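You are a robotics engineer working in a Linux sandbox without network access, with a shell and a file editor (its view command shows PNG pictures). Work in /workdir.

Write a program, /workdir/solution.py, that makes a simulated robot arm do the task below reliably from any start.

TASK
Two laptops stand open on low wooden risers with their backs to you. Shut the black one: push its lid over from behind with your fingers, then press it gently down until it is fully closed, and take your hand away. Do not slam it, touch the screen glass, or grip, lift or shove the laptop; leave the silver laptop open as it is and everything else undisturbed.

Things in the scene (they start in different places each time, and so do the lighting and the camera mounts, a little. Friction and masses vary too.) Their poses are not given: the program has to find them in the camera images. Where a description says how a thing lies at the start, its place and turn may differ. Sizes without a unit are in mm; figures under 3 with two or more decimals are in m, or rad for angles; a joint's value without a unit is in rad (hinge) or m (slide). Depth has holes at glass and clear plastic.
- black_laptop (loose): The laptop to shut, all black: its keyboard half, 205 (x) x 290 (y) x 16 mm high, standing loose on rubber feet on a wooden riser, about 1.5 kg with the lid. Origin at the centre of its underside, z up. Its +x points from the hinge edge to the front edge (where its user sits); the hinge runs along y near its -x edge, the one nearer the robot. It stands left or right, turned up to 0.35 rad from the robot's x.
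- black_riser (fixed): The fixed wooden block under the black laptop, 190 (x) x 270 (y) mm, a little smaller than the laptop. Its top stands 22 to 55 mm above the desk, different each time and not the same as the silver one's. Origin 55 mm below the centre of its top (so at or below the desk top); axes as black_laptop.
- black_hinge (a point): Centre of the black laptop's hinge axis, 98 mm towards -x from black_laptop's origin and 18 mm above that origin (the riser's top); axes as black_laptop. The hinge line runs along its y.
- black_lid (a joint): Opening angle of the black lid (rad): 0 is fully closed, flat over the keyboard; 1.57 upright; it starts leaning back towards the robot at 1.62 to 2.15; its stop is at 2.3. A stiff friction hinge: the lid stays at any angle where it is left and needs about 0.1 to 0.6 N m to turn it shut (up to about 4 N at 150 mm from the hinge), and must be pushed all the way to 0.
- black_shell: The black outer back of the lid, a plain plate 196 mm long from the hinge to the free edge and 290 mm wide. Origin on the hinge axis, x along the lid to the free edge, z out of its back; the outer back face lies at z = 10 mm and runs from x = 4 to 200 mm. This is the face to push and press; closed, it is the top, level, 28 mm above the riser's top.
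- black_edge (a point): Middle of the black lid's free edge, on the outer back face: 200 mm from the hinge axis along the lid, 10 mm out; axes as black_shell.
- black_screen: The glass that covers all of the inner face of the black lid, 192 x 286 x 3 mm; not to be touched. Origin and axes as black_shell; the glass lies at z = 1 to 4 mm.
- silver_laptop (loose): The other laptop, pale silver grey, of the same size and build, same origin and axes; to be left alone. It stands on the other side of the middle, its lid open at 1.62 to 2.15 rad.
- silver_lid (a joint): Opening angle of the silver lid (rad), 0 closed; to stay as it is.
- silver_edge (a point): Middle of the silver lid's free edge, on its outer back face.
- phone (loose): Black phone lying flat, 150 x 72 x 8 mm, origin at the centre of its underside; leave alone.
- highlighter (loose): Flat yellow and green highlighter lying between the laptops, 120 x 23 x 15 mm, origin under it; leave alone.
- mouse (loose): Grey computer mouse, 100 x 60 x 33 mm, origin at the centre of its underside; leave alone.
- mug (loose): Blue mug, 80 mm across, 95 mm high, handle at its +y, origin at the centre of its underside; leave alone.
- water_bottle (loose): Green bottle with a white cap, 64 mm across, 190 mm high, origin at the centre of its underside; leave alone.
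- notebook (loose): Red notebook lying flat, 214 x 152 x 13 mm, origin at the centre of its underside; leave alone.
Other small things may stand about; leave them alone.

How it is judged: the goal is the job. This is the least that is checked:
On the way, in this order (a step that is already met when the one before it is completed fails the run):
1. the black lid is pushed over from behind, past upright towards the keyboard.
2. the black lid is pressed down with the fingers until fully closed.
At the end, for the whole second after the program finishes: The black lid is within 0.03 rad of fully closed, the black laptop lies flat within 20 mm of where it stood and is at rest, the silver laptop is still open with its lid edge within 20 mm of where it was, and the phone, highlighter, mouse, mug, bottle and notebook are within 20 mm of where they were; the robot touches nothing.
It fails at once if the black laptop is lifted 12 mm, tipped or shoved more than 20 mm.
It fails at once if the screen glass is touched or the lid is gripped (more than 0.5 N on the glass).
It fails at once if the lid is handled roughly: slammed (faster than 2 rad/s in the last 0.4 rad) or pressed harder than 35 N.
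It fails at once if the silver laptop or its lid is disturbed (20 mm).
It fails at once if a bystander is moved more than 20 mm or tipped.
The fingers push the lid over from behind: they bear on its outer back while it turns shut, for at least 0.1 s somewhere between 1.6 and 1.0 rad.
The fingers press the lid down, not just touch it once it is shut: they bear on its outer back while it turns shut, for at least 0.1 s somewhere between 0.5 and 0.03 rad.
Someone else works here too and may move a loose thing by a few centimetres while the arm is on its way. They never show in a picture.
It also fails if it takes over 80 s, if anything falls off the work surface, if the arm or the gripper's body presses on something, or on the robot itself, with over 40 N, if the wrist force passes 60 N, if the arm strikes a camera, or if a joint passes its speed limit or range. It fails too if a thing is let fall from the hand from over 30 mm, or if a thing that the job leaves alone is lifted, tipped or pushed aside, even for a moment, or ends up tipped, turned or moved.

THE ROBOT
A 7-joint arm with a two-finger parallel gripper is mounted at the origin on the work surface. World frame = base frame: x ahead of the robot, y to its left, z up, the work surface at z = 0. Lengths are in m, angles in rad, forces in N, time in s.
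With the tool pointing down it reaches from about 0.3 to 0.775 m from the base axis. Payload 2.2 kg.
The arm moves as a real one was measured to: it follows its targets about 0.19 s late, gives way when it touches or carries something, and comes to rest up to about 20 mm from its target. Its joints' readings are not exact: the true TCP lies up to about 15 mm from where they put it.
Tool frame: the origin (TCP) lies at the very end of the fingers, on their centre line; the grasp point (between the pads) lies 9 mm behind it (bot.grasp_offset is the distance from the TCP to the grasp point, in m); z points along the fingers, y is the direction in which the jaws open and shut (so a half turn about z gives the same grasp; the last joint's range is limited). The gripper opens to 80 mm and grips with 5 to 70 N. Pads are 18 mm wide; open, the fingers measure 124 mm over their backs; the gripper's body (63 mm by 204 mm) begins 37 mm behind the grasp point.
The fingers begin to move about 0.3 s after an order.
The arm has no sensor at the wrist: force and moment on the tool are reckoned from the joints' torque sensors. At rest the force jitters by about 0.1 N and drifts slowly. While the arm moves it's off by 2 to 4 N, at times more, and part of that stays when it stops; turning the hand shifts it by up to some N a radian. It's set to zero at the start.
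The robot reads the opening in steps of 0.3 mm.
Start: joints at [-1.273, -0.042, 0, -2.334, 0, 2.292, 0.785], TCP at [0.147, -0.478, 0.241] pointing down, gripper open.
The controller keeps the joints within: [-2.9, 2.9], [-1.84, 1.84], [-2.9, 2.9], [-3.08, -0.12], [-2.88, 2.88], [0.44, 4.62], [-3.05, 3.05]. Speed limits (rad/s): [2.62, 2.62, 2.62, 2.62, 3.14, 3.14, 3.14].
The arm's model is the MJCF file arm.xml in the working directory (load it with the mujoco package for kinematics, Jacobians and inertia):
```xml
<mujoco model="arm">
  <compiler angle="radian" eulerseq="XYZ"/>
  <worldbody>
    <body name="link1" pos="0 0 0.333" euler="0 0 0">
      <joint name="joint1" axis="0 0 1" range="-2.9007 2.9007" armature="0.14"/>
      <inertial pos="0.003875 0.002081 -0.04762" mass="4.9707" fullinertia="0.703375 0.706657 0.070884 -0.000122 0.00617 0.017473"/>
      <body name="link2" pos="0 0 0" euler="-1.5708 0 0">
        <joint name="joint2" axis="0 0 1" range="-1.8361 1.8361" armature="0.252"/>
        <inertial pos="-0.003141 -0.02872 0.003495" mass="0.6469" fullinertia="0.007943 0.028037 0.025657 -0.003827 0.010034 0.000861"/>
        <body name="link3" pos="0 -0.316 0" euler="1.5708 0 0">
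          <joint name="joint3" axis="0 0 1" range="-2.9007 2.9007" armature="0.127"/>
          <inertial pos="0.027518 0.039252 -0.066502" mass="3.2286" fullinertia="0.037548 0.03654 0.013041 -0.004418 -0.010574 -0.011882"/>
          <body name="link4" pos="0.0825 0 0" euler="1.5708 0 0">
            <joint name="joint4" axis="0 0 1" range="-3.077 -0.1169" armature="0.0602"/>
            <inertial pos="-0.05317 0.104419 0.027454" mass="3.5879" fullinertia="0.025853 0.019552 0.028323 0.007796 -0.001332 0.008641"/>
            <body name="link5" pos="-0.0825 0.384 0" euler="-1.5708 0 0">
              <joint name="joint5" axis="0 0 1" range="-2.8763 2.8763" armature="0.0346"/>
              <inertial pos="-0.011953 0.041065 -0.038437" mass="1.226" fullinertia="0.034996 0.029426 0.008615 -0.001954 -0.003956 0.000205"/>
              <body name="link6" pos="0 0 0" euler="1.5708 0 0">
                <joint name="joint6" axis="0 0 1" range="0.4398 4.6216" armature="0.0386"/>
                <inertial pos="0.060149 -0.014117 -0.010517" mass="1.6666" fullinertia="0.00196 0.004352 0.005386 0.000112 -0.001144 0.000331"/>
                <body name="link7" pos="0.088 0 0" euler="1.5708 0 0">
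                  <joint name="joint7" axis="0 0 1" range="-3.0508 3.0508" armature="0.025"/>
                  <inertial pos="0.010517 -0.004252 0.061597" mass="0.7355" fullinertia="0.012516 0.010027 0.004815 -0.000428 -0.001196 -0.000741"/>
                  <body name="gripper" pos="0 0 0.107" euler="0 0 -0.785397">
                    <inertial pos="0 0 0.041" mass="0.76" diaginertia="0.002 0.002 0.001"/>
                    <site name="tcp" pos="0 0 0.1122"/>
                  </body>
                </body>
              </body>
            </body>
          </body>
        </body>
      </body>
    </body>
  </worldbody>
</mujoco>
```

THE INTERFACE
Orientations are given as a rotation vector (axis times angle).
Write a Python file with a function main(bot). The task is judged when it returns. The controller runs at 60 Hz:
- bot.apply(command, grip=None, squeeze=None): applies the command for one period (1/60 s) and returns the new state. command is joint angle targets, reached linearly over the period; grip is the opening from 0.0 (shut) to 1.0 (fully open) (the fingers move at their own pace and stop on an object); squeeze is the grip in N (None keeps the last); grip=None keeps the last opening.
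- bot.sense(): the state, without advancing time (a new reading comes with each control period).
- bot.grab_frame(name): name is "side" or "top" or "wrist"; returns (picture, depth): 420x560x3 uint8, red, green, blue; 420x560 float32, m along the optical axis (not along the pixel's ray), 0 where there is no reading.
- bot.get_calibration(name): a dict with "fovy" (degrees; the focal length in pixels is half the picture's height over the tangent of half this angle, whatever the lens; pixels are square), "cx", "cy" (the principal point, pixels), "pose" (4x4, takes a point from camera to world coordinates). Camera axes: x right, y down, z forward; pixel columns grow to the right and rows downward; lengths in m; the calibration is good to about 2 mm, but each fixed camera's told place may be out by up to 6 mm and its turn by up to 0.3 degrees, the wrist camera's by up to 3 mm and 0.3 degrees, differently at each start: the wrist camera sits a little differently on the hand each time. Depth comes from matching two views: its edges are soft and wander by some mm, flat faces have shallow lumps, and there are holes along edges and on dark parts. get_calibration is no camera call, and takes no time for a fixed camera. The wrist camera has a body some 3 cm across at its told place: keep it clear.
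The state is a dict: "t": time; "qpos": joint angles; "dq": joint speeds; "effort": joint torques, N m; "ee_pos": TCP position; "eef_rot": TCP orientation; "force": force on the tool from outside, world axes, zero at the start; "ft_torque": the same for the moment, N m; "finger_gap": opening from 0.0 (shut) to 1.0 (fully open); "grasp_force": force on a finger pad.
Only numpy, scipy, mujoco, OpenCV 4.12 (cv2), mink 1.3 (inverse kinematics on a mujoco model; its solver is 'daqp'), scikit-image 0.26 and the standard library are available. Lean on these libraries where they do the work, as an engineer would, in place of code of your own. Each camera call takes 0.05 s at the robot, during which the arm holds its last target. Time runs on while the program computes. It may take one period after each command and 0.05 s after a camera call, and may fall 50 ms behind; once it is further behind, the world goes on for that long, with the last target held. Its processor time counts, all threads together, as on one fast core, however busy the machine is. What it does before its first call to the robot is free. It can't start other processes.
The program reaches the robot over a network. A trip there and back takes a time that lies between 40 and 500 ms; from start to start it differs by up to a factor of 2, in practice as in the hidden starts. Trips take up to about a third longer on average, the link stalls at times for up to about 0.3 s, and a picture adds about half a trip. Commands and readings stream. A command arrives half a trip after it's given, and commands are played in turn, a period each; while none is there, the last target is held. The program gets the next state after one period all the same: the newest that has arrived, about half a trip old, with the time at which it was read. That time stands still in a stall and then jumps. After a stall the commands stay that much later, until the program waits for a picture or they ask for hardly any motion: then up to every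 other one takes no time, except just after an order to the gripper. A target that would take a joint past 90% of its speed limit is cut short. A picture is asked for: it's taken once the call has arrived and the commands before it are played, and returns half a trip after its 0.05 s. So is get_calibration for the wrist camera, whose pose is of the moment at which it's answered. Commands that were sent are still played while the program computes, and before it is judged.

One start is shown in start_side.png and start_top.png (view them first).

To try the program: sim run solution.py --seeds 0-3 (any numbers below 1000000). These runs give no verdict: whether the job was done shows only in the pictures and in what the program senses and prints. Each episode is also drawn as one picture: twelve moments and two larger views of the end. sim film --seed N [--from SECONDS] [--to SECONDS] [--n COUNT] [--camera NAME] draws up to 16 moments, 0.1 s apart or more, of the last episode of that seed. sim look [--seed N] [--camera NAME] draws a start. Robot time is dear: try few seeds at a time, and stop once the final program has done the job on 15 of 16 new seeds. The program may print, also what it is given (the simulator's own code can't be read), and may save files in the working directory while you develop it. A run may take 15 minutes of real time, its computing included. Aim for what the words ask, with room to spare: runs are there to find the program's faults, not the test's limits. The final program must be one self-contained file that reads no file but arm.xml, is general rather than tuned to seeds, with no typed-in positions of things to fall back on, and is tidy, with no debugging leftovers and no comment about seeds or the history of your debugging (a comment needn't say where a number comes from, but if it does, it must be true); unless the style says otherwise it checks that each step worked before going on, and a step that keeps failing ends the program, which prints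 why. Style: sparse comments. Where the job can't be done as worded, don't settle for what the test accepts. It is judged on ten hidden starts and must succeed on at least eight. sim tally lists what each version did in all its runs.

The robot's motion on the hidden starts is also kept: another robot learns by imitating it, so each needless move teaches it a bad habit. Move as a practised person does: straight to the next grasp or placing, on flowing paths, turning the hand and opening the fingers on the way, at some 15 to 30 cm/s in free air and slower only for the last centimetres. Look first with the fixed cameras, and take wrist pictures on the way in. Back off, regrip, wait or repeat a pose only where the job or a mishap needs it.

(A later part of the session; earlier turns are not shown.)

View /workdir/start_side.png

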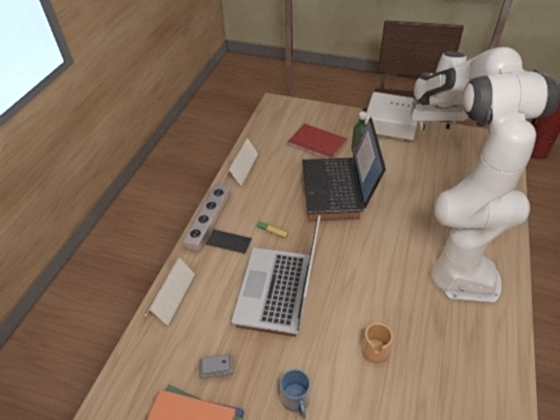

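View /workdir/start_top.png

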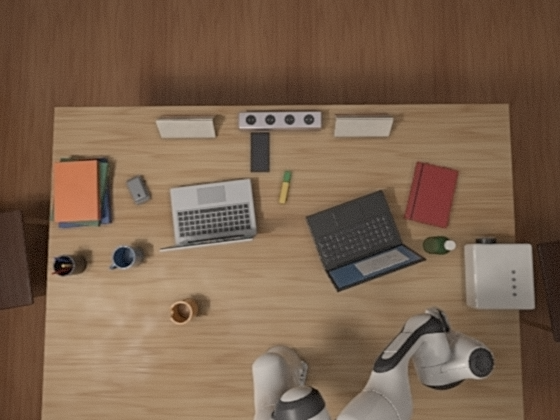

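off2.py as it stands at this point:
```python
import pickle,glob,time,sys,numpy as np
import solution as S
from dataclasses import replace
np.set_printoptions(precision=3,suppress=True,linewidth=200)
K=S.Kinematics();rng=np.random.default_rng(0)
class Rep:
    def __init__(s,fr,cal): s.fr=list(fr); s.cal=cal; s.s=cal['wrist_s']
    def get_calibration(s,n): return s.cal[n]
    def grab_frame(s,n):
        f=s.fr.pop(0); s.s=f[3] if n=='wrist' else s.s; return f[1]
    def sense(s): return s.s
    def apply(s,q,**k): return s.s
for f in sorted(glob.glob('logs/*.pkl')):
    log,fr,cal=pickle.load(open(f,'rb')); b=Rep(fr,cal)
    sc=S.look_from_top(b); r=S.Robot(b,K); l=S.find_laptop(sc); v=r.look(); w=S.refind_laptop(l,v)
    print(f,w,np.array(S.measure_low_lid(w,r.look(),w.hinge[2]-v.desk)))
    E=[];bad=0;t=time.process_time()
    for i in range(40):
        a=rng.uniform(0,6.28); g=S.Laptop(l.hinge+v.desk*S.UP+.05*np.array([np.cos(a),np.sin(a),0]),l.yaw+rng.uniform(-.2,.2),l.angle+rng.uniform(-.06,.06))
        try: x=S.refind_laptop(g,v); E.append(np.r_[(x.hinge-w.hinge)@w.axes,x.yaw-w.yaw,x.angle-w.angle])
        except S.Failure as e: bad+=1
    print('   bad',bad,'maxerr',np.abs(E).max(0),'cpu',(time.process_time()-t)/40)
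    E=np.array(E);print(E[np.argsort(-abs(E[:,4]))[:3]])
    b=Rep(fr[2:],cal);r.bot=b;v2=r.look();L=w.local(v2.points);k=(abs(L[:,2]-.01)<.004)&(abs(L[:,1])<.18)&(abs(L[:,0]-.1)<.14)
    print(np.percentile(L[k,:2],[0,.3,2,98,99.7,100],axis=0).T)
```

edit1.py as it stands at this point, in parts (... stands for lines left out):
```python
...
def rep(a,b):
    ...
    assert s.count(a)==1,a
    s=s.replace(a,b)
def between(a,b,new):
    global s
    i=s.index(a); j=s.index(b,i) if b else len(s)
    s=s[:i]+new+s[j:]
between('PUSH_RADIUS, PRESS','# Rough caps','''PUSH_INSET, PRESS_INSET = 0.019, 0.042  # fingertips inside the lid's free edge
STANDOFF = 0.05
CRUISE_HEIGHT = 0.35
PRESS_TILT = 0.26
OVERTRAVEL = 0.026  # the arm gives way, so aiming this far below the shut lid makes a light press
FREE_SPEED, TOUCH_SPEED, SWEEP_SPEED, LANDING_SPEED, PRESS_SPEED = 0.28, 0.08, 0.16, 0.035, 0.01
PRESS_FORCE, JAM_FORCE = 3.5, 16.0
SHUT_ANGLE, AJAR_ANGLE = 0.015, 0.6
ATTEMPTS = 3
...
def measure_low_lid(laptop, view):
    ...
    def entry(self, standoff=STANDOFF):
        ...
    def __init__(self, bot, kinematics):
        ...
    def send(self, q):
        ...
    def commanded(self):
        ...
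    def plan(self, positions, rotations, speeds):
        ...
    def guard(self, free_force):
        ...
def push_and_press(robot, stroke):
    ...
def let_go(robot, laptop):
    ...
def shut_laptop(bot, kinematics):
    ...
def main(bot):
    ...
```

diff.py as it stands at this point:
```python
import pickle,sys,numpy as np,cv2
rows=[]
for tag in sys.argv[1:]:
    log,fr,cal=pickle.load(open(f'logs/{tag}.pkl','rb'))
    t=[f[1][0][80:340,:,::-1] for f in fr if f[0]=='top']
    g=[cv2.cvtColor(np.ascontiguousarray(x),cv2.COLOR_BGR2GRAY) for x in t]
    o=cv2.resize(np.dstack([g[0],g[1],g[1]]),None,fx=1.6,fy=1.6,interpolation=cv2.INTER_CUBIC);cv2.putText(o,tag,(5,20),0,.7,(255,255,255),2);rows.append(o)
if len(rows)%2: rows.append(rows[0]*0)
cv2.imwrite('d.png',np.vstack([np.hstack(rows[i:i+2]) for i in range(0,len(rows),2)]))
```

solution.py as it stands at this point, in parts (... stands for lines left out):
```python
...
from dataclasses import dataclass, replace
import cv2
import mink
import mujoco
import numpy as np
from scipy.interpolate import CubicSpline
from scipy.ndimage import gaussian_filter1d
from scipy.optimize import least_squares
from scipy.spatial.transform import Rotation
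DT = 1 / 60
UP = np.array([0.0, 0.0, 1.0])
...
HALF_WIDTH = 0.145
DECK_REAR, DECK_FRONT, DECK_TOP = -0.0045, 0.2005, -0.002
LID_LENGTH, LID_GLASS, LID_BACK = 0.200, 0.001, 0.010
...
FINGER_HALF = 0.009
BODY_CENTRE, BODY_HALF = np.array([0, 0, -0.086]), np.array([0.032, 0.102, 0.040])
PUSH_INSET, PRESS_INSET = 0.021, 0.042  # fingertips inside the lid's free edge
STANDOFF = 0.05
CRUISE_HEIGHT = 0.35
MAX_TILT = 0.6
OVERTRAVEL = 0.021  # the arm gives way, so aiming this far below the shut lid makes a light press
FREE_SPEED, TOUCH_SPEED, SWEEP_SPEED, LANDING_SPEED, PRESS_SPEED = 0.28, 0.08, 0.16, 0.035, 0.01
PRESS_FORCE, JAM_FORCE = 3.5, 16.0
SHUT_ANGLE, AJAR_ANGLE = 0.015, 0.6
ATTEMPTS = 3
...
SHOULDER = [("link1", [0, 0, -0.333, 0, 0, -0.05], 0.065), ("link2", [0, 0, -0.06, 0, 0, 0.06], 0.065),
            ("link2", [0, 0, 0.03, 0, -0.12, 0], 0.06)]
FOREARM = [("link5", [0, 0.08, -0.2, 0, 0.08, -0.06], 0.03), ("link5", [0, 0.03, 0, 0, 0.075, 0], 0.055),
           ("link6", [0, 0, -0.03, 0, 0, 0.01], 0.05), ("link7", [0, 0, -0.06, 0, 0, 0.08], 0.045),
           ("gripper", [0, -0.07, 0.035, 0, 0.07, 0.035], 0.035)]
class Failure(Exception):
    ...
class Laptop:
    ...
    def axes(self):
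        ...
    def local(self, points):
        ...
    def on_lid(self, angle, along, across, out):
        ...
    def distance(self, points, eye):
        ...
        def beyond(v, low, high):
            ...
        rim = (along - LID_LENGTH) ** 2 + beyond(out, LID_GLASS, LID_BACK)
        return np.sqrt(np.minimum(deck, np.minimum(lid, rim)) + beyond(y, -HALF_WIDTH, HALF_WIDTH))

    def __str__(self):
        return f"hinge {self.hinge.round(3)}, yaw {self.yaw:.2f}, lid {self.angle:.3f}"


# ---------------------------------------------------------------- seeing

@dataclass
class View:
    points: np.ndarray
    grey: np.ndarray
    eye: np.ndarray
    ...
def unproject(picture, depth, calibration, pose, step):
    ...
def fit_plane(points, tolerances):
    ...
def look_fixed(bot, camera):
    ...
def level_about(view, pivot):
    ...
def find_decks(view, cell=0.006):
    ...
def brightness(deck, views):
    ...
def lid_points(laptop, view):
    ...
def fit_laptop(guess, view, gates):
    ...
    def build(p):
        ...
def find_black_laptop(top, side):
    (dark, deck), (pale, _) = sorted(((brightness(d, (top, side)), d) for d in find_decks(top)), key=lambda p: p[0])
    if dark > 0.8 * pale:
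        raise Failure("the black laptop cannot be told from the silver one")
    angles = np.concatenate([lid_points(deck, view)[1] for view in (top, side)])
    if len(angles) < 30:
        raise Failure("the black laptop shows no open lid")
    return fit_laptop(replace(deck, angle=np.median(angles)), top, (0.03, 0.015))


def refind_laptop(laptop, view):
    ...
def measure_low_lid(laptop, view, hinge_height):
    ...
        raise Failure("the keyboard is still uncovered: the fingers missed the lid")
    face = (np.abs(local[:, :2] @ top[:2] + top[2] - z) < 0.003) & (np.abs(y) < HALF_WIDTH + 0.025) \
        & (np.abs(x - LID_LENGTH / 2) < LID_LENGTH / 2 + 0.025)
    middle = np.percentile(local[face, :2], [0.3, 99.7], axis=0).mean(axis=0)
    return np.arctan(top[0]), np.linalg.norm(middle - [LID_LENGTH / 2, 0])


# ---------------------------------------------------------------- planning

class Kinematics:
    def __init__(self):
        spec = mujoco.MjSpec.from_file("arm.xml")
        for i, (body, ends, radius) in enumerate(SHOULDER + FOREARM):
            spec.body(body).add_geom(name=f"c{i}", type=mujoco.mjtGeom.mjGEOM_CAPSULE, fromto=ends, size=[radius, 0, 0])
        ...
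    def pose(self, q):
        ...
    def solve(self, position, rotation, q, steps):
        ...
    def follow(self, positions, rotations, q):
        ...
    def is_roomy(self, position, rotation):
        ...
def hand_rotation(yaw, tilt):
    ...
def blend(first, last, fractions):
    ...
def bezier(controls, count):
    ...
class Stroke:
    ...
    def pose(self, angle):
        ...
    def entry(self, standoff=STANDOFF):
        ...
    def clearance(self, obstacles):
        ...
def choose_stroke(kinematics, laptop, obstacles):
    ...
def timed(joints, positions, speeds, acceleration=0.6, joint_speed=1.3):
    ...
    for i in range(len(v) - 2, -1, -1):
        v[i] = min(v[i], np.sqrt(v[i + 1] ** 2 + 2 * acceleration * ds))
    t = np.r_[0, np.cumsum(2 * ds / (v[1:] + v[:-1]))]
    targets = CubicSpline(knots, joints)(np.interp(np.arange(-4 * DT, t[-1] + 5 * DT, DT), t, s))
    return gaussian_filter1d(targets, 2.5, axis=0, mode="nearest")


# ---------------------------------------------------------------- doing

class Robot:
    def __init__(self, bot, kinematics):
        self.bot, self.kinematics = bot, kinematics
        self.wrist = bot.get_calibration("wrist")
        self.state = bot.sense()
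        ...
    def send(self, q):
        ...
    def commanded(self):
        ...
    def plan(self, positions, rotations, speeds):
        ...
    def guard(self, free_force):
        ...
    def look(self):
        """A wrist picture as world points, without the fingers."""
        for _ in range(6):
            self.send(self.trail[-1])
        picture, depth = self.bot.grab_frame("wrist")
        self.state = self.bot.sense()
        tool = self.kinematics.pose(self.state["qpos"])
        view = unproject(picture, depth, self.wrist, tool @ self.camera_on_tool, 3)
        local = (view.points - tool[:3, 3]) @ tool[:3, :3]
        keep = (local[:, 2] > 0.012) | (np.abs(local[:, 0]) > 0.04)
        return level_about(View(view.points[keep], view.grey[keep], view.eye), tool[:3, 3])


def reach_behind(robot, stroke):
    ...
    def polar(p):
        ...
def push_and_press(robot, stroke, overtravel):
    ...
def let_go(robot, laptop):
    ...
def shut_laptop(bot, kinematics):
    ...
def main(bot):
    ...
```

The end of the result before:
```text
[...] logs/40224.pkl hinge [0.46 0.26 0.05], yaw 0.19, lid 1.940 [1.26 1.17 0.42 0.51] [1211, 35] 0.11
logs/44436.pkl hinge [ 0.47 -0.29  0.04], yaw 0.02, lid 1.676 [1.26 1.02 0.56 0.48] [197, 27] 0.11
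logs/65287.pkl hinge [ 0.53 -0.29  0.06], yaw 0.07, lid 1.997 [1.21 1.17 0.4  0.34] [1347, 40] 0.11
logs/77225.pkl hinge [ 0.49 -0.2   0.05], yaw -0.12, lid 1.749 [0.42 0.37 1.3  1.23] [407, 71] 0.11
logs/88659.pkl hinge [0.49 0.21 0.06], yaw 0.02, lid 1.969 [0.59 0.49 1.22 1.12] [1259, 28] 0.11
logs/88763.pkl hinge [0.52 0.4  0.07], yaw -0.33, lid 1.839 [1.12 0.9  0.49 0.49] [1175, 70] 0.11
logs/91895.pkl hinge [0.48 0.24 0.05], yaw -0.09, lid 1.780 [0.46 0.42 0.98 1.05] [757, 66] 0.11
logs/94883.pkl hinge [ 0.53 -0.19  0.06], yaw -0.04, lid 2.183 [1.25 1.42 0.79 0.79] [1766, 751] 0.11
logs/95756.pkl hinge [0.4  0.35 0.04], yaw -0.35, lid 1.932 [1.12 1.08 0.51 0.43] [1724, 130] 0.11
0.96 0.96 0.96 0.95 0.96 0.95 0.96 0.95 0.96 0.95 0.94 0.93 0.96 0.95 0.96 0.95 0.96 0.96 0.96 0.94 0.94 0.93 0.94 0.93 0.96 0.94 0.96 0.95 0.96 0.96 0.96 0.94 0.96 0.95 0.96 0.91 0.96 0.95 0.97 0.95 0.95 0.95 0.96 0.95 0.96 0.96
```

```bash
cd /workdir; export OMP_NUM_THREADS=1; cat > edit5.py <<'E'
exec(open('edit1.py').read().split("between('PUSH_RADIUS")[0])
rep("dark > 0.8 * pale","dark > 0.9 * pale")
rep('''    if len(angles) < 30:
        raise Failure("the black laptop shows no open lid")
    return fit_laptop(replace(deck, angle=np.median(angles)), top, (0.03, 0.015))
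''','''    # A lid that leaves hardly any depth readings stands edge-on to the top camera.
    eye = deck.local(top.eye)
    angle = np.median(angles) if len(angles) > 30 else np.arctan2(eye[2], eye[0])
    return fit_laptop(replace(deck, angle=angle), top, (0.03, 0.015))
''')
open('solution.py','w').write(s)
E
python edit5.py; cat solution.py tail_dev.py > dev.py
cat > short.py <<'E'

_plan=Robot.plan; _n=[0]
def plan(self,*a):
    t=_plan(self,*a); _n[0]+=1
    return t[:-125] if _n[0]==2 else t
Robot.plan=plan
E
cat solution.py short.py tail_dev.py > dev_retry.py
sim run dev.py --seeds 15,34 | tee r3.txt; sim run dev_retry.py --seeds 24 | tee -a r3.txt; python diff.py $(grep tag r3.txt | awk '{print $2}'); python off2.py | grep -A1 logs | grep -v '^--'
```

```bash
cd /workdir; sim film --seed 15 --from 3.5 --to 11 --n 16 --camera side; sim film --seed 15 --from 4.5 --to 10.5 --n 16 --camera wrist
```

```text
seed 15: ran (14.26 s, 0.2 s of it while the program computed)
  peaks (forces smoothed over 0.04 s; joint_speed as a share of its limit): {'wrist_N': 11.82, 'joint_speed': 0.27}
  printed:
    fixed cameras: hinge [ 0.532 -0.192  0.064], yaw -0.04, lid 2.181
    wrist camera: hinge [ 0.532 -0.192  0.076], yaw -0.06, lid 2.158; hand tilted 0.38, 0.00 from the middle
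    stop felt; lid at 0.000 rad, 4 mm from its place
    the black laptop is shut
    tag 94883
seed 34: ran (14.44 s, 0.13 s of it while the program computed)
  peaks (forces smoothed over 0.04 s; joint_speed as a share of its limit): {'wrist_N': 11.37, 'joint_speed': 0.29}
  printed:
    fixed cameras: hinge [0.469 0.211 0.04 ], yaw 0.20, lid 1.713
    wrist camera: hinge [0.464 0.215 0.049], yaw 0.21, lid 1.628; hand tilted 0.43, 0.00 from the middle
    stop felt; lid at 0.000 rad, 1 mm from its place
    the black laptop is shut
    tag 27743
seed 15 drawn, picture: /workdir/pics/film_25_15.png
seed 34 drawn, picture: /workdir/pics/film_25_34.png
2 run
seed 24: ran (18.09 s, 0.11 s of it while the program computed)
  peaks (forces smoothed over 0.04 s; joint_speed as a share of its limit): {'wrist_N': 13.08, 'joint_speed': 0.28}
  printed:
    fixed cameras: hinge [ 0.475 -0.233  0.059], yaw 0.00, lid 1.821
    wrist camera: hinge [ 0.484 -0.245  0.068], yaw 0.00, lid 1.823; hand tilted 0.53, 0.00 from the middle
    stop not felt; lid at 0.290 rad, 10 mm from its place
    stop felt; lid at 0.000 rad, 5 mm from its place
    the black laptop is shut
    tag 40851
seed 24 drawn, picture: /workdir/pics/film_26_24.png
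1 run
Traceback (most recent call last):
  File "/workdir/off2.py", line 15, in <module>
    sc=S.look_from_top(b); r=S.Robot(b,K); l=S.find_laptop(sc); v=r.look(); w=S.refind_laptop(l,v)
       ^^^^^^^^^^^^^^^
AttributeError: module 'solution' has no attribute 'look_from_top'
```

```text
picture: /workdir/pics/part_0_15.png
picture: /workdir/pics/part_1_15.png
```

View /workdir/pics/part_0_15.png

View /workdir/pics/part_1_15.png

```bash
cd /workdir; export OMP_NUM_THREADS=1; cat > off2.py <<'E'
import pickle,glob,time,sys,numpy as np
import solution as S
np.set_printoptions(precision=3,suppress=True,linewidth=200)
K=S.Kinematics();rng=np.random.default_rng(0)
class Rep:
    def __init__(s,fr,cal): s.fr=list(fr); s.cal=cal; s.s=cal['wrist_s']
    def get_calibration(s,n): return s.cal[n]
    def grab_frame(s,n):
        f=s.fr.pop([x[0] for x in s.fr].index(n)); s.s=f[3] if n=='wrist' else s.s; return f[1]
    def sense(s): return s.s
    def apply(s,q,**k): return s.s
for tag in '94883 27743 44436 77225 29081 32244 40851'.split():
    log,fr,cal=pickle.load(open(f'logs/{tag}.pkl','rb')); b=Rep(fr,cal)
    top,side=S.look_fixed(b,'top'),S.look_fixed(b,'side'); r=S.Robot(b,K); l=S.find_black_laptop(top,side); v=r.look(); l.hinge+=v.desk*S.UP; w=S.refind_laptop(l,v)
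    E=[];bad=0;edge=lambda x:x.on_lid(x.angle,.2,0,.01)
    for i in range(60):
        a=rng.uniform(0,6.28); g=S.Laptop(l.hinge+.04*np.array([np.cos(a),np.sin(a),0]),l.yaw+rng.uniform(-.15,.15),l.angle+rng.uniform(-.05,.05))
        try: x=S.refind_laptop(g,v); E.append(np.r_[(x.hinge-w.hinge)@w.axes,x.yaw-w.yaw,x.angle-w.angle,(edge(x)-edge(w))[0]])
        except S.Failure as e: bad+=1
    m=S.lid_points(w,v)[0]
    print(tag,w,'bad',bad,'maxerr',np.abs(E).max(0),m.sum(),np.median(w.distance(v.points[m],v.eye)).round(4))
    i0=[f[2] for f in fr if f[0]=='wrist'][0];F=np.array([s['force'] for q,s in log]);Z=np.array([s['ee_pos'][2] for q,s in log]);k=Z>Z.min()+.008
    k2=np.arange(len(F))<Z.argmin();print('   guard transit %.1f stroke %.1f'%(np.linalg.norm(F[:i0]-F[0],axis=1).max(),np.linalg.norm(F-F[i0],axis=1)[k&k2][i0:].max()))
E
python off2.py
```

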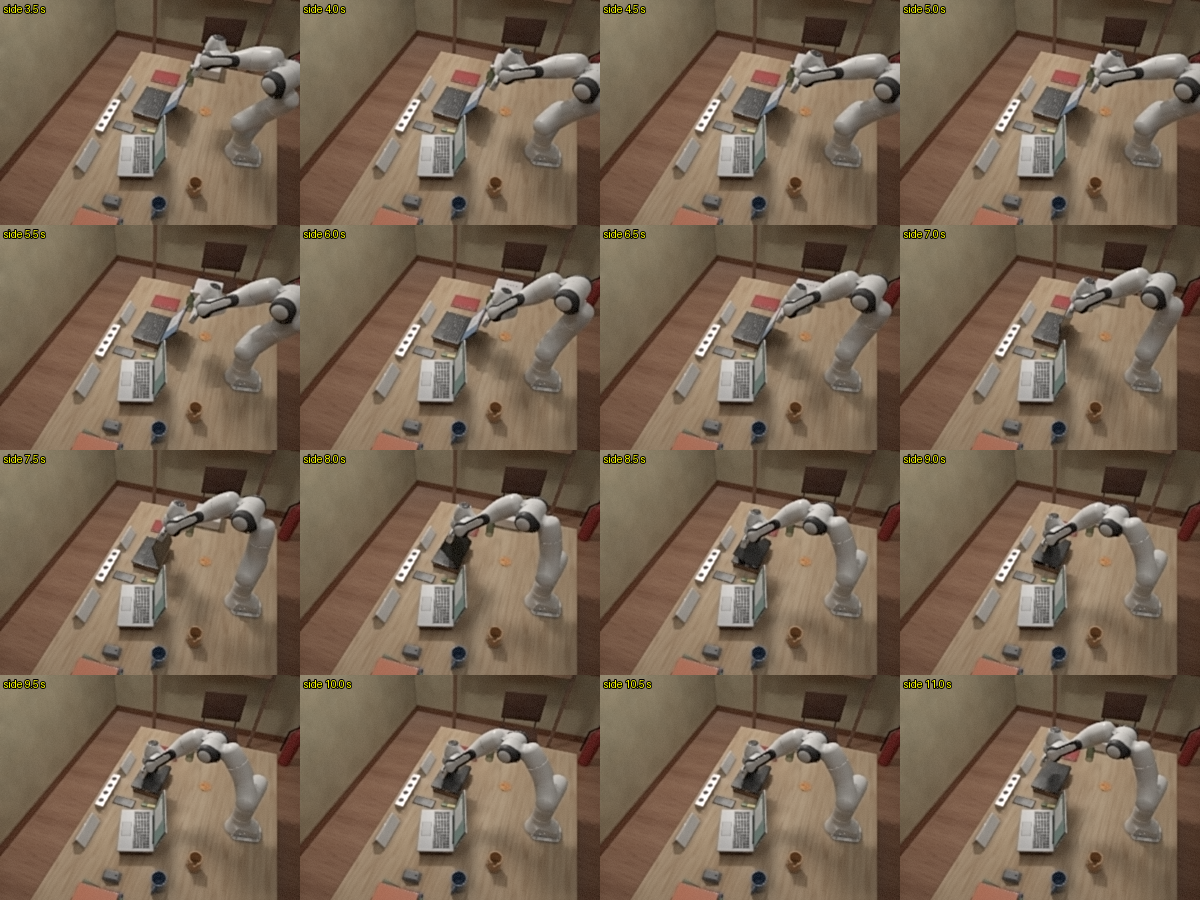

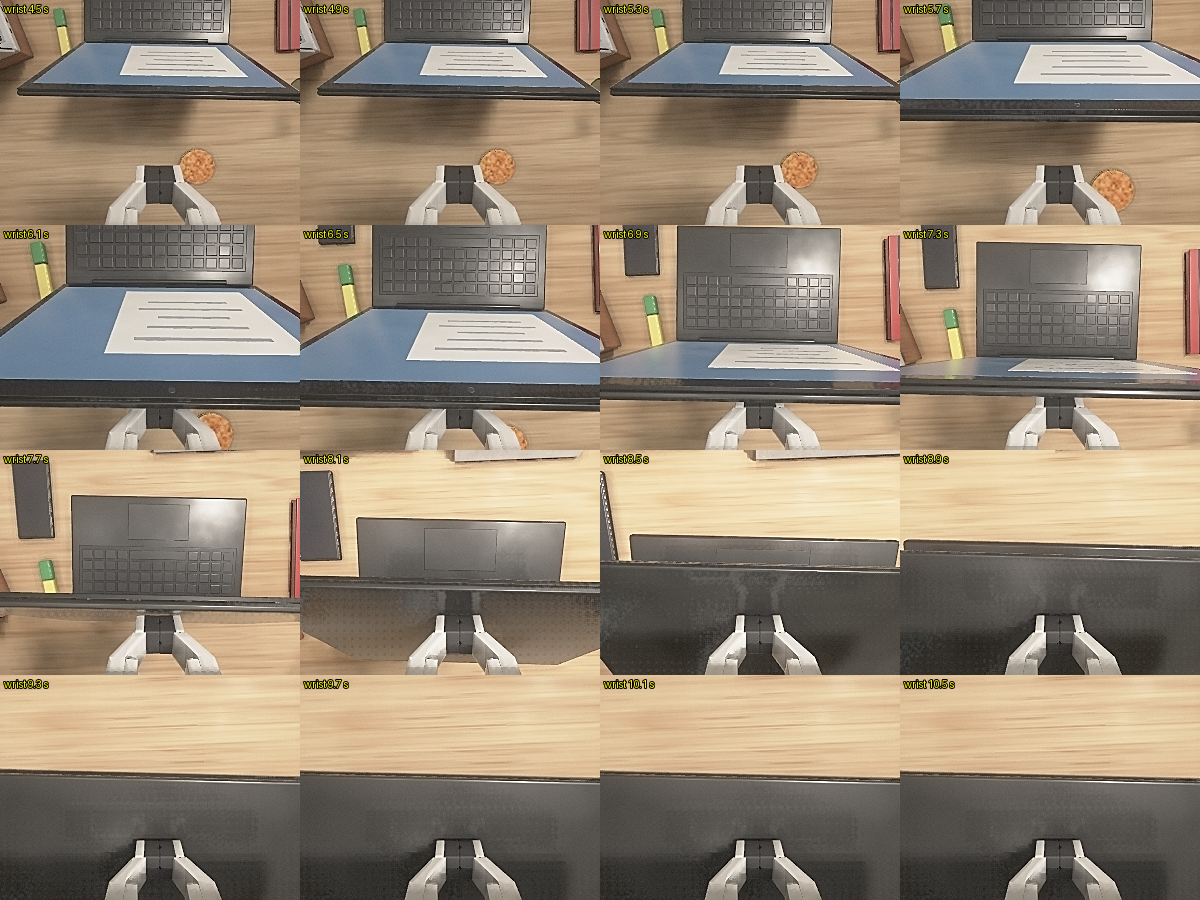

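```text
94883 hinge [ 0.532 -0.192  0.076], yaw -0.06, lid 2.158 bad 0 maxerr [0.    0.001 0.    0.    0.    0.   ] 3730 0.0004
   guard transit 4.7 stroke 7.8
27743 hinge [0.464 0.215 0.049], yaw 0.21, lid 1.628 bad 0 maxerr [0.002 0.006 0.    0.01  0.032 0.005] 790 0.0008
   guard transit 5.1 stroke 6.7
44436 hinge [ 0.466 -0.283  0.056], yaw 0.01, lid 1.631 bad 0 maxerr [0.004 0.003 0.    0.006 0.056 0.007] 1030 0.0009
   guard transit 6.4 stroke 6.5
77225 hinge [ 0.494 -0.206  0.064], yaw -0.14, lid 1.708 bad 0 maxerr [0.004 0.007 0.    0.009 0.042 0.005] 686 0.0013
   guard transit 4.4 stroke 6.9
29081 hinge [ 0.383 -0.349  0.078], yaw -0.18, lid 1.633 bad 0 maxerr [0. 0. 0. 0. 0. 0.] 970 0.0005
   guard transit 4.0 stroke 6.7
32244 hinge [ 0.377 -0.338  0.072], yaw 0.24, lid 1.978 bad 0 maxerr [0. 0. 0. 0. 0. 0.] 1464 0.0006
   guard transit 4.3 stroke 6.3
40851 hinge [ 0.484 -0.245  0.068], yaw 0.00, lid 1.823 bad 0 maxerr [0.001 0.004 0.    0.003 0.038 0.006] 690 0.0007
   guard transit 4.7 stroke 6.4
```

```bash
cd /workdir; python - <<'E'
exec(open('edit1.py').read().split("between('PUSH_RADIUS")[0])
rep('"""A wrist picture as world points, without the fingers."""','"""Let the lagging arm arrive, then take a wrist picture as world points, without the fingers."""')
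rep('# ---------------------------------------------------------------- seeing','# Seeing')
rep('# ---------------------------------------------------------------- planning','# Planning')
rep('# ---------------------------------------------------------------- doing','# Moving')
open('solution.py','w').write(s)
E
cat solution.py
```

```text
"""Shut the black laptop: find it, reach behind its lid, sweep the lid down about its hinge, press, let go."""
from dataclasses import dataclass, replace

import cv2
import mink
import mujoco
import numpy as np
from scipy.interpolate import CubicSpline
from scipy.ndimage import gaussian_filter1d
from scipy.optimize import least_squares
from scipy.spatial.transform import Rotation

DT = 1 / 60
UP = np.array([0.0, 0.0, 1.0])

# Laptop, measured from the middle of its hinge axis.
HALF_WIDTH = 0.145
DECK_REAR, DECK_FRONT, DECK_TOP = -0.0045, 0.2005, -0.002
LID_LENGTH, LID_GLASS, LID_BACK = 0.200, 0.001, 0.010

# Hand, in the tool frame.
FINGER_HALF = 0.009
BODY_CENTRE, BODY_HALF = np.array([0, 0, -0.086]), np.array([0.032, 0.102, 0.040])

PUSH_INSET, PRESS_INSET = 0.021, 0.042  # fingertips inside the lid's free edge
STANDOFF = 0.05
CRUISE_HEIGHT = 0.35
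MAX_TILT = 0.6
OVERTRAVEL = 0.021  # the arm gives way, so aiming this far below the shut lid makes a light press
FREE_SPEED, TOUCH_SPEED, SWEEP_SPEED, LANDING_SPEED, PRESS_SPEED = 0.28, 0.08, 0.16, 0.035, 0.01
PRESS_FORCE, JAM_FORCE = 3.5, 16.0
SHUT_ANGLE, AJAR_ANGLE = 0.015, 0.6
ATTEMPTS = 3

# Rough capsules round the links (body, end points, radius), to keep the folded arm clear of itself.
SHOULDER = [("link1", [0, 0, -0.333, 0, 0, -0.05], 0.065), ("link2", [0, 0, -0.06, 0, 0, 0.06], 0.065),
            ("link2", [0, 0, 0.03, 0, -0.12, 0], 0.06)]
FOREARM = [("link5", [0, 0.08, -0.2, 0, 0.08, -0.06], 0.03), ("link5", [0, 0.03, 0, 0, 0.075, 0], 0.055),
           ("link6", [0, 0, -0.03, 0, 0, 0.01], 0.05), ("link7", [0, 0, -0.06, 0, 0, 0.08], 0.045),
           ("gripper", [0, -0.07, 0.035, 0, 0.07, 0.035], 0.035)]


class Failure(Exception):
    pass


@dataclass
class Laptop:
    hinge: np.ndarray
    yaw: float
    angle: float

    @property
    def axes(self):
        c, s = np.cos(self.yaw), np.sin(self.yaw)
        return np.array([[c, -s, 0], [s, c, 0], [0, 0, 1]])

    def local(self, points):
        return (points - self.hinge) @ self.axes

    def on_lid(self, angle, along, across, out):
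        c, s = np.cos(angle), np.sin(angle)
        return self.hinge + self.axes @ [along * c - out * s, across, along * s + out * c]

    def distance(self, points, eye):
        """Distance of each point from the nearest face of the laptop that can be seen from eye."""
        def beyond(v, low, high):
            return (v - np.clip(v, low, high)) ** 2

        x, y, z = self.local(points).T
        c, s = np.cos(self.angle), np.sin(self.angle)
        along, out = x * c + z * s, z * c - x * s
        face = LID_BACK if self.local(eye) @ [-s, 0, c] > (LID_BACK + LID_GLASS) / 2 else LID_GLASS
        deck = beyond(x, DECK_REAR, DECK_FRONT) + (z - DECK_TOP) ** 2
        lid = beyond(along, 0, LID_LENGTH) + (out - face) ** 2
        rim = (along - LID_LENGTH) ** 2 + beyond(out, LID_GLASS, LID_BACK)
        return np.sqrt(np.minimum(deck, np.minimum(lid, rim)) + beyond(y, -HALF_WIDTH, HALF_WIDTH))

    def __str__(self):
        return f"hinge {self.hinge.round(3)}, yaw {self.yaw:.2f}, lid {self.angle:.3f}"


# Seeing

@dataclass
class View:
    points: np.ndarray
    grey: np.ndarray
    eye: np.ndarray
    desk: float = 0.0


def unproject(picture, depth, calibration, pose, step):
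    focal = depth.shape[0] / 2 / np.tan(np.radians(calibration["fovy"]) / 2)
    rows, cols = (step * i for i in np.nonzero(depth[::step, ::step]))
    d = depth[rows, cols]
    rays = np.c_[(cols - calibration["cx"]) / focal * d, (rows - calibration["cy"]) / focal * d, d]
    return View(rays @ pose[:3, :3].T + pose[:3, 3], picture[rows, cols].mean(axis=1), pose[:3, 3])


def fit_plane(points, tolerances):
    """Coefficients of z = a x + b y + c, dropping outliers in stages."""
    terms = np.c_[points[:, :2], np.ones(len(points))]
    plane = np.array([0, 0, np.median(points[:, 2])])
    for tolerance in tolerances:
        near = np.abs(terms @ plane - points[:, 2]) < tolerance
        plane = np.linalg.lstsq(terms[near], points[near, 2], rcond=None)[0]
    return plane


def look_fixed(bot, camera):
    """The points in front of the robot, levelled on the desk."""
    calibration = bot.get_calibration(camera)
    view = unproject(*bot.grab_frame(camera), calibration, calibration["pose"], 1)
    x, y, z = view.points.T
    keep = (x > 0.15) & (x < 0.9) & (np.abs(y) < 0.65) & (z > -0.04) & (z < 0.31)
    points = view.points[keep]
    plane = fit_plane(points[points[:, 2] < 0.025][::10], (0.02, 0.01))
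    points[:, 2] -= points[:, :2] @ plane[:2] + plane[2]
    return View(points, view.grey[keep], view.eye)


def level_about(view, pivot):
    """Turn a wrist view about the fingertips until the desk is level; the joint readings leave it askew."""
    low = view.points[np.abs(view.points[:, 2]) < 0.035]
    if len(low) < 300:
        raise Failure("the wrist picture does not show the desk")
    a, b, c = fit_plane(low, (0.015, 0.006, 0.003))
    turn = Rotation.align_vectors([UP], [[-a, -b, 1]])[0]
    points, eye, on_desk = (turn.apply(p - pivot) + pivot for p in (view.points, view.eye, c * UP))
    return View(points, view.grey, eye, on_desk[2])


def find_decks(view, cell=0.006):
    """Slide a keyboard-sized rectangle over a map of what is at keyboard height; the two best places."""
    z = view.points[:, 2]
    corner = view.points[:, :2].min(axis=0)
    cells = tuple(np.rint((view.points[:, :2] - corner) / cell).astype(int).T)
    total, count = np.zeros((2, cells[0].max() + 1, cells[1].max() + 1), np.float32)
    np.add.at(total, cells, (z > 0.026) & (z < 0.088))
    np.add.at(count, cells, 1)
    chart = total / np.maximum(count, 1)

    half_depth = (DECK_FRONT - DECK_REAR) / 2
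    gx, gy = np.mgrid[-36:37, -36:37] * cell
    yaws, scores = np.arange(-0.9, 0.91, 0.06), []
    for yaw in yaws:
        u, v = gx * np.cos(yaw) + gy * np.sin(yaw), gy * np.cos(yaw) - gx * np.sin(yaw)
        inside = (np.abs(u) < half_depth) & (np.abs(v) < HALF_WIDTH)
        border = (u > -half_depth) & (u < half_depth + 0.02) & (np.abs(v) < HALF_WIDTH + 0.02) & ~inside
        kernel = (inside.astype(np.float32) - border) / np.float32(inside.sum())
        scores.append(cv2.filter2D(chart, -1, kernel, borderType=cv2.BORDER_CONSTANT))
    scores = np.array(scores)

    places = corner + cell * np.moveaxis(np.indices(chart.shape), 0, -1)
    decks = []
    for _ in range(2):
        if scores.max() < 0.6:
            raise Failure("the top picture does not show two laptops")
        turn, row, col = np.unravel_index(scores.argmax(), scores.shape)
        centre, yaw = places[row, col], yaws[turn]
        height = np.median(z[np.linalg.norm(view.points[:, :2] - centre, axis=1) < 0.07])
        hinge = centre - (half_depth + DECK_REAR) * np.array([np.cos(yaw), np.sin(yaw)])
        decks.append(Laptop(np.r_[hinge, height - DECK_TOP], yaw, np.pi / 2))
        scores[:, np.linalg.norm(places - centre, axis=-1) < 0.22] = 0
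    return decks


def brightness(deck, views):
    """Grey level of the palm rest in the view where it is darkest, since glare only adds to it."""
    levels = []
    for view in views:
        x, y, z = deck.local(view.points).T
        rest = (x > 0.135) & (x < DECK_FRONT - 0.015) & (np.abs(y) < HALF_WIDTH - 0.02) & (np.abs(z) < 0.02)
        if rest.sum() > 50:
            levels.append(np.median(view.grey[rest]) / np.median(view.grey[np.abs(view.points[:, 2]) < 0.01]))
    return min(levels, default=np.inf)


def lid_points(laptop, view):
    """Which points stand where an open lid could be, and their angles about the hinge."""
    x, y, z = laptop.local(view.points).T
    lid = (np.abs(y) < HALF_WIDTH - 0.03) & (z > 0.04) & (np.hypot(x, z) < LID_LENGTH + 0.03) & (z > -0.6 * x)
    return lid, np.arctan2(z[lid], x[lid])


def fit_laptop(guess, view, gates):
    """Refine the pose and lid angle on the points within each gate of the model in turn."""
    def build(p):
        return Laptop(p[:3], p[3], p[4])

    start = p = np.r_[guess.hinge, guess.yaw, guess.angle]
    for gate in gates:
        laptop = build(p)
        near = laptop.distance(view.points, view.eye) < gate
        points = view.points[near & (view.points[:, 2] > laptop.hinge[2] - 0.018)]
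        if len(points) < 300:
            raise Failure("too little of the black laptop can be seen")
        points = points[::len(points) // 2500 + 1]
        p = least_squares(lambda p: np.r_[build(p).distance(points, view.eye), 0.02 * (p - start)], p,
                          x_scale=[1, 1, 1, 5, 5], loss="soft_l1", f_scale=gate / 3, max_nfev=10, ftol=1e-4).x
    return build(p)


def find_black_laptop(top, side):
    (dark, deck), (pale, _) = sorted(((brightness(d, (top, side)), d) for d in find_decks(top)), key=lambda p: p[0])
    if dark > 0.9 * pale:
        raise Failure("the black laptop cannot be told from the silver one")
    angles = np.concatenate([lid_points(deck, view)[1] for view in (top, side)])
    # A lid that leaves hardly any depth readings stands edge-on to the top camera.
    eye = deck.local(top.eye)
    angle = np.median(angles) if len(angles) > 30 else np.arctan2(eye[2], eye[0])
    return fit_laptop(replace(deck, angle=angle), top, (0.03, 0.015))


def refind_laptop(laptop, view):
    """Fit the laptop in a wrist picture; it may have been moved by some centimetres."""
    found = fit_laptop(laptop, view, (0.06, 0.03, 0.015, 0.008))
    lid = view.points[lid_points(found, view)[0]]
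    if len(lid) < 100 or np.median(found.distance(lid, view.eye)) > 0.005:
        raise Failure("the lid in the wrist picture does not match the laptop's shape")
    return found


def measure_low_lid(laptop, view, hinge_height):
    """The lid's angle, and how far its middle is from where a shut lid's would be."""
    local = laptop.local(view.points)
    local[:, 2] = view.points[:, 2] - view.desk - hinge_height
    x, y, z = local.T
    core = local[(x > 0.02) & (x < LID_LENGTH - 0.04) & (np.abs(y) < HALF_WIDTH - 0.03)]
    if len(core) < 300:
        raise Failure("the lid cannot be seen to check it")
    top = fit_plane(core, (0.1, 0.01, 0.003))
    if top @ [LID_LENGTH / 2, 0, 1] < (LID_BACK + DECK_TOP) / 2:
        raise Failure("the keyboard is still uncovered: the fingers missed the lid")
    face = (np.abs(local[:, :2] @ top[:2] + top[2] - z) < 0.003) & (np.abs(y) < HALF_WIDTH + 0.025) \
        & (np.abs(x - LID_LENGTH / 2) < LID_LENGTH / 2 + 0.025)
    middle = np.percentile(local[face, :2], [0.3, 99.7], axis=0).mean(axis=0)
    return np.arctan(top[0]), np.linalg.norm(middle - [LID_LENGTH / 2, 0])


# Planning

class Kinematics:
    def __init__(self):
        spec = mujoco.MjSpec.from_file("arm.xml")
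        for i, (body, ends, radius) in enumerate(SHOULDER + FOREARM):
            spec.body(body).add_geom(name=f"c{i}", type=mujoco.mjtGeom.mjGEOM_CAPSULE, fromto=ends, size=[radius, 0, 0])
        self.model = spec.compile()
        ids = [self.model.geom(f"c{i}").id for i in range(self.model.ngeom)]
        self.pairs = [(a, b) for a in ids[:len(SHOULDER)] for b in ids[len(SHOULDER):]]
        self.config = mink.Configuration(self.model)
        self.tool = mink.FrameTask("tcp", "site", position_cost=1.0, orientation_cost=0.3, lm_damping=0.01)
        self.posture = mink.PostureTask(self.model, cost=[0, 0, 0.008, 0, 0.003, 0, 0.002])
        self.posture.set_target(np.array([0, 0, 0, 0, 0, 0, np.pi / 4]))
        self.limits = [mink.ConfigurationLimit(self.model, min_distance_from_limits=0.04)]

    def pose(self, q):
        self.config.update(q)
        return self.config.get_transform_frame_to_world("tcp", "site").as_matrix()

    def solve(self, position, rotation, q, steps):
        self.config.update(q)
        self.tool.set_target(mink.SE3.from_rotation_and_translation(mink.SO3.from_matrix(rotation), position))
        for _ in range(steps):
            step = mink.solve_ik(self.config, [self.tool, self.posture], 1.0, "daqp", damping=1e-4, limits=self.limits)
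            self.config.integrate_inplace(step, 1.0)
        return self.config.q

    def follow(self, positions, rotations, q):
        """Joint angles along a tool path whose first pose is q's."""
        path = [q]
        for position, rotation in zip(positions[1:], rotations[1:]):
            path.append(self.solve(position, rotation, path[-1], 2))
            if np.linalg.norm(self.tool.compute_error(self.config)[:3]) > 0.005:
                raise Failure(f"{position.round(3)} is out of reach")
        return np.array(path)

    def is_roomy(self, position, rotation):
        """Whether the arm can take this pose well inside its joint ranges, clear of itself, with a bent wrist."""
        q = self.solve(position, rotation, np.array([np.arctan2(position[1], position[0]), -0.2, 0, -2.6, 0, 2.5, 0.8]), 12)
        margin = np.minimum(q - self.model.jnt_range[:, 0], self.model.jnt_range[:, 1] - q).min()
        gap = min(mujoco.mj_geomDistance(self.model, self.config.data, a, b, 1.0, None) for a, b in self.pairs)
        return margin > 0.12 and gap > 0.05 and abs(q[4]) < 1.0 and q[5] < np.pi - 0.2


def hand_rotation(yaw, tilt):
    """Jaws along the hinge, camera ahead, fingers tilted forward from straight down."""
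    return Rotation.from_euler("ZYX", [yaw, -tilt, np.pi]).as_matrix()


def blend(first, last, fractions):
    turn = Rotation.from_matrix(last @ first.T).as_rotvec()
    return Rotation.from_rotvec(np.outer(fractions, turn)).as_matrix() @ first


def bezier(controls, count):
    t = np.linspace(0, 1, count)[:, None, None]
    points = np.array(controls)[None]
    while points.shape[1] > 1:
        points = (1 - t) * points[:, :-1] + t * points[:, 1:]
    return points[:, 0]


@dataclass
class Stroke:
    """The fingertips' arc about the hinge, `across` from the lid's middle, begun with the hand at `tilt`."""
    laptop: Laptop
    across: float
    tilt: float

    def pose(self, angle):
        reach = np.linalg.norm(self.laptop.on_lid(0, LID_LENGTH - PRESS_INSET, self.across, 0)[:2])
        press_tilt = np.interp(reach, [0.6, 0.8], [0.08, 0.32])
        tilt = np.interp(angle, [0.4, 1.6], [press_tilt, self.tilt])
        attack = np.pi / 2 + tilt - angle
        inset = np.interp(attack, [0.1, 1.7], [PUSH_INSET, PRESS_INSET])
        # While the lid leans back further than the fingers do, their sides meet it before their tips.
        lean = max(-attack, 0)
        along = LID_LENGTH - inset * np.cos(lean)
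        out = LID_BACK + FINGER_HALF * abs(np.cos(attack)) + inset * np.sin(lean)
        return self.laptop.on_lid(angle, along, self.across, out), hand_rotation(self.laptop.yaw, tilt)

    def entry(self, standoff=STANDOFF):
        position, rotation = self.pose(self.laptop.angle)
        angle = min(self.laptop.angle, np.pi / 2)
        return position + standoff * self.laptop.axes @ [-np.sin(angle), 0, np.cos(angle)], rotation

    def clearance(self, obstacles):
        gaps = []
        for position, rotation in (self.entry(), self.entry(0), self.pose(1.2), self.pose(0.6), self.pose(0)):
            outside = np.abs((obstacles - position) @ rotation - BODY_CENTRE) - BODY_HALF
            gaps.append(np.linalg.norm(np.maximum(outside, 0), axis=1).min(initial=1.0))
        return min(gaps)


def choose_stroke(kinematics, laptop, obstacles):
    """Tilt the hand as far under the lid as the arm has room for, and keep it away from tall neighbours."""
    across = max((0, 0.03, -0.03, 0.06, -0.06),
                 key=lambda a: min(Stroke(laptop, a, MAX_TILT / 2).clearance(obstacles), 0.05) - 0.1 * abs(a))
    for tilt in np.linspace(np.clip(laptop.angle - 1.2, MAX_TILT / 2, MAX_TILT), 0, 9):
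        stroke = Stroke(laptop, across, tilt)
        if all(kinematics.is_roomy(*pose) for pose in (stroke.entry(0.8 * STANDOFF), stroke.pose(laptop.angle))):
            break
    return stroke


def timed(joints, positions, speeds, acceleration=0.6, joint_speed=1.3):
    """One joint target per period along a path, within the speed given for each of its points."""
    travel = np.maximum(np.linalg.norm(np.diff(positions, axis=0), axis=1),
                        np.abs(np.diff(joints, axis=0)).max(axis=1) * FREE_SPEED / joint_speed)
    knots = np.r_[0, np.cumsum(travel)]
    s, ds = np.linspace(0, knots[-1], 400, retstep=True)
    v = np.interp(s, knots, np.broadcast_to(speeds, knots.shape))
    v[0] = v[-1] = 0
    for i in range(1, len(v)):
        v[i] = min(v[i], np.sqrt(v[i - 1] ** 2 + 2 * acceleration * ds))
    for i in range(len(v) - 2, -1, -1):
        v[i] = min(v[i], np.sqrt(v[i + 1] ** 2 + 2 * acceleration * ds))
    t = np.r_[0, np.cumsum(2 * ds / (v[1:] + v[:-1]))]
    targets = CubicSpline(knots, joints)(np.interp(np.arange(-4 * DT, t[-1] + 5 * DT, DT), t, s))
    return gaussian_filter1d(targets, 2.5, axis=0, mode="nearest")


# Moving

class Robot:
    def __init__(self, bot, kinematics):
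        self.bot, self.kinematics = bot, kinematics
        self.wrist = bot.get_calibration("wrist")
        self.state = bot.sense()
        self.trail = [np.array(self.state["qpos"])]
        self.camera_on_tool = np.linalg.inv(kinematics.pose(self.trail[-1])) @ self.wrist["pose"]

    def send(self, q):
        self.trail.append(q)
        self.state = self.bot.apply(q, grip=0.0, squeeze=10)

    def commanded(self):
        pose = self.kinematics.pose(self.trail[-1])
        return pose[:3, 3], pose[:3, :3]

    def plan(self, positions, rotations, speeds):
        return timed(self.kinematics.follow(positions, rotations, self.trail[-1]), positions, speeds)

    def guard(self, free_force):
        """Retrace the last stretch and give up if the hand meets something that does not give way."""
        if np.linalg.norm(self.state["force"] - free_force) > JAM_FORCE:
            for q in gaussian_filter1d(np.array(self.trail[:-90:-1]), 4, axis=0, mode="nearest"):
                self.send(q)
            raise Failure("the hand met something that does not give way")

    def look(self):
        """Let the lagging arm arrive, then take a wrist picture as world points, without the fingers."""
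        for _ in range(6):
            self.send(self.trail[-1])
        picture, depth = self.bot.grab_frame("wrist")
        self.state = self.bot.sense()
        tool = self.kinematics.pose(self.state["qpos"])
        view = unproject(picture, depth, self.wrist, tool @ self.camera_on_tool, 3)
        local = (view.points - tool[:3, 3]) @ tool[:3, :3]
        keep = (local[:, 2] > 0.012) | (np.abs(local[:, 0]) > 0.04)
        return level_about(View(view.points[keep], view.grey[keep], view.eye), tool[:3, 3])


def reach_behind(robot, stroke):
    """Swing round the base, over both lids, to a viewpoint above the start of the stroke."""
    def polar(p):
        return np.array([np.hypot(p[0], p[1]), np.arctan2(p[1], p[0]), p[2]])

    here, facing = robot.commanded()
    entry, rotation = stroke.entry()
    first, last = polar(here), polar(entry + 0.10 * UP)
    middle = [np.r_[(first + f * (last - first))[:2], max(CRUISE_HEIGHT, last[2])] for f in (0.03, 0.35, 0.9)]
    radius, bearing, height = bezier([first, *middle, last], 40).T
    positions = np.c_[radius * np.cos(bearing), radius * np.sin(bearing), height]
    free_force = robot.state["force"]
    for q in robot.plan(positions, blend(facing, rotation, np.linspace(0, 1, 40)), FREE_SPEED):
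        robot.send(q)
        robot.guard(free_force)


def push_and_press(robot, stroke, overtravel):
    """One movement: down behind the lid, round its hinge, and on until the keyboard stops it. True if it did."""
    here, facing = robot.commanded()
    entry, rotation = stroke.entry()
    angles = np.linspace(stroke.laptop.angle, 0, int(stroke.laptop.angle / 0.07) + 2)
    arc, turns = zip(*map(stroke.pose, angles))
    swoop = bezier([here, entry, arc[0]], 14)[:-1]
    press = arc[-1] - np.outer(np.linspace(0, overtravel, 5)[1:], UP)
    rotations = np.r_[blend(facing, rotation, np.minimum(np.arange(len(swoop)) / 8, 1)), turns, [turns[-1]] * len(press)]
    sweep_speeds = np.minimum(np.interp(angles[0] - angles, [0.05, 0.35], [TOUCH_SPEED, SWEEP_SPEED]),
                              np.interp(angles, [0.03, 0.6], [LANDING_SPEED, SWEEP_SPEED]))
    speeds = np.r_[np.interp(np.linalg.norm(swoop - arc[0], axis=1), [0.015, 0.07], [sweep_speeds[0], FREE_SPEED]),
                   sweep_speeds, np.linspace(LANDING_SPEED, PRESS_SPEED, len(press) + 1)[1:]]
    targets = robot.plan(np.r_[swoop, arc, press], rotations, speeds)

    # The force reading drifts, so the press is judged against what was felt just above the shut height.
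    free_force = robot.state["force"]
    felt = [free_force[2]]
    for q in [*targets, *[targets[-1]] * 60]:
        robot.send(q)
        if robot.state["ee_pos"][2] > arc[-1][2] + 0.008:
            robot.guard(free_force)
            felt.append(robot.state["force"][2])
        elif robot.state["force"][2] > np.median(felt[-20:]) + PRESS_FORCE:
            return True
    return False


def let_go(robot, laptop):
    """Lift the hand to where its camera sees the whole lid."""
    here, facing = robot.commanded()
    positions = bezier([here, here + 0.10 * UP, here + 0.17 * UP - 0.06 * laptop.axes[:, 0]], 14)
    for q in robot.plan(positions, [facing] * len(positions), FREE_SPEED):
        robot.send(q)


def shut_laptop(bot, kinematics):
    top, side = look_fixed(bot, "top"), look_fixed(bot, "side")
    robot = Robot(bot, kinematics)
    laptop = find_black_laptop(top, side)
    print("fixed cameras:", laptop)
    tall = top.points[top.points[:, 2] > 0.1]
    obstacles = tall[laptop.distance(tall, top.eye) > 0.025]
    reach_behind(robot, choose_stroke(kinematics, laptop, obstacles))

    view = robot.look()
    laptop = refind_laptop(replace(laptop, hinge=laptop.hinge + view.desk * UP), view)
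    hinge_height = laptop.hinge[2] - view.desk
    stroke = choose_stroke(kinematics, laptop, obstacles + view.desk * UP)
    print(f"wrist camera: {laptop}; hand tilted {stroke.tilt:.2f}, {stroke.across:.2f} from the middle")

    for attempt in range(ATTEMPTS):
        pressed = push_and_press(robot, stroke, OVERTRAVEL + 0.005 * attempt)
        let_go(robot, laptop)
        angle, shift = measure_low_lid(laptop, robot.look(), hinge_height)
        print(f"stop {'felt' if pressed else 'not felt'}; lid at {angle:.3f} rad, {1000 * shift:.0f} mm from its place")
        if angle < SHUT_ANGLE:
            return
        if angle > AJAR_ANGLE:
            raise Failure("the lid did not follow the fingers down")
        stroke = replace(stroke, laptop=replace(laptop, angle=angle))
    raise Failure(f"the lid is still ajar after {ATTEMPTS} presses")


def main(bot):
    kinematics = Kinematics()
    try:
        shut_laptop(bot, kinematics)
        print("the black laptop is shut")
    except Failure as failure:
        print("stopped:", failure)
```

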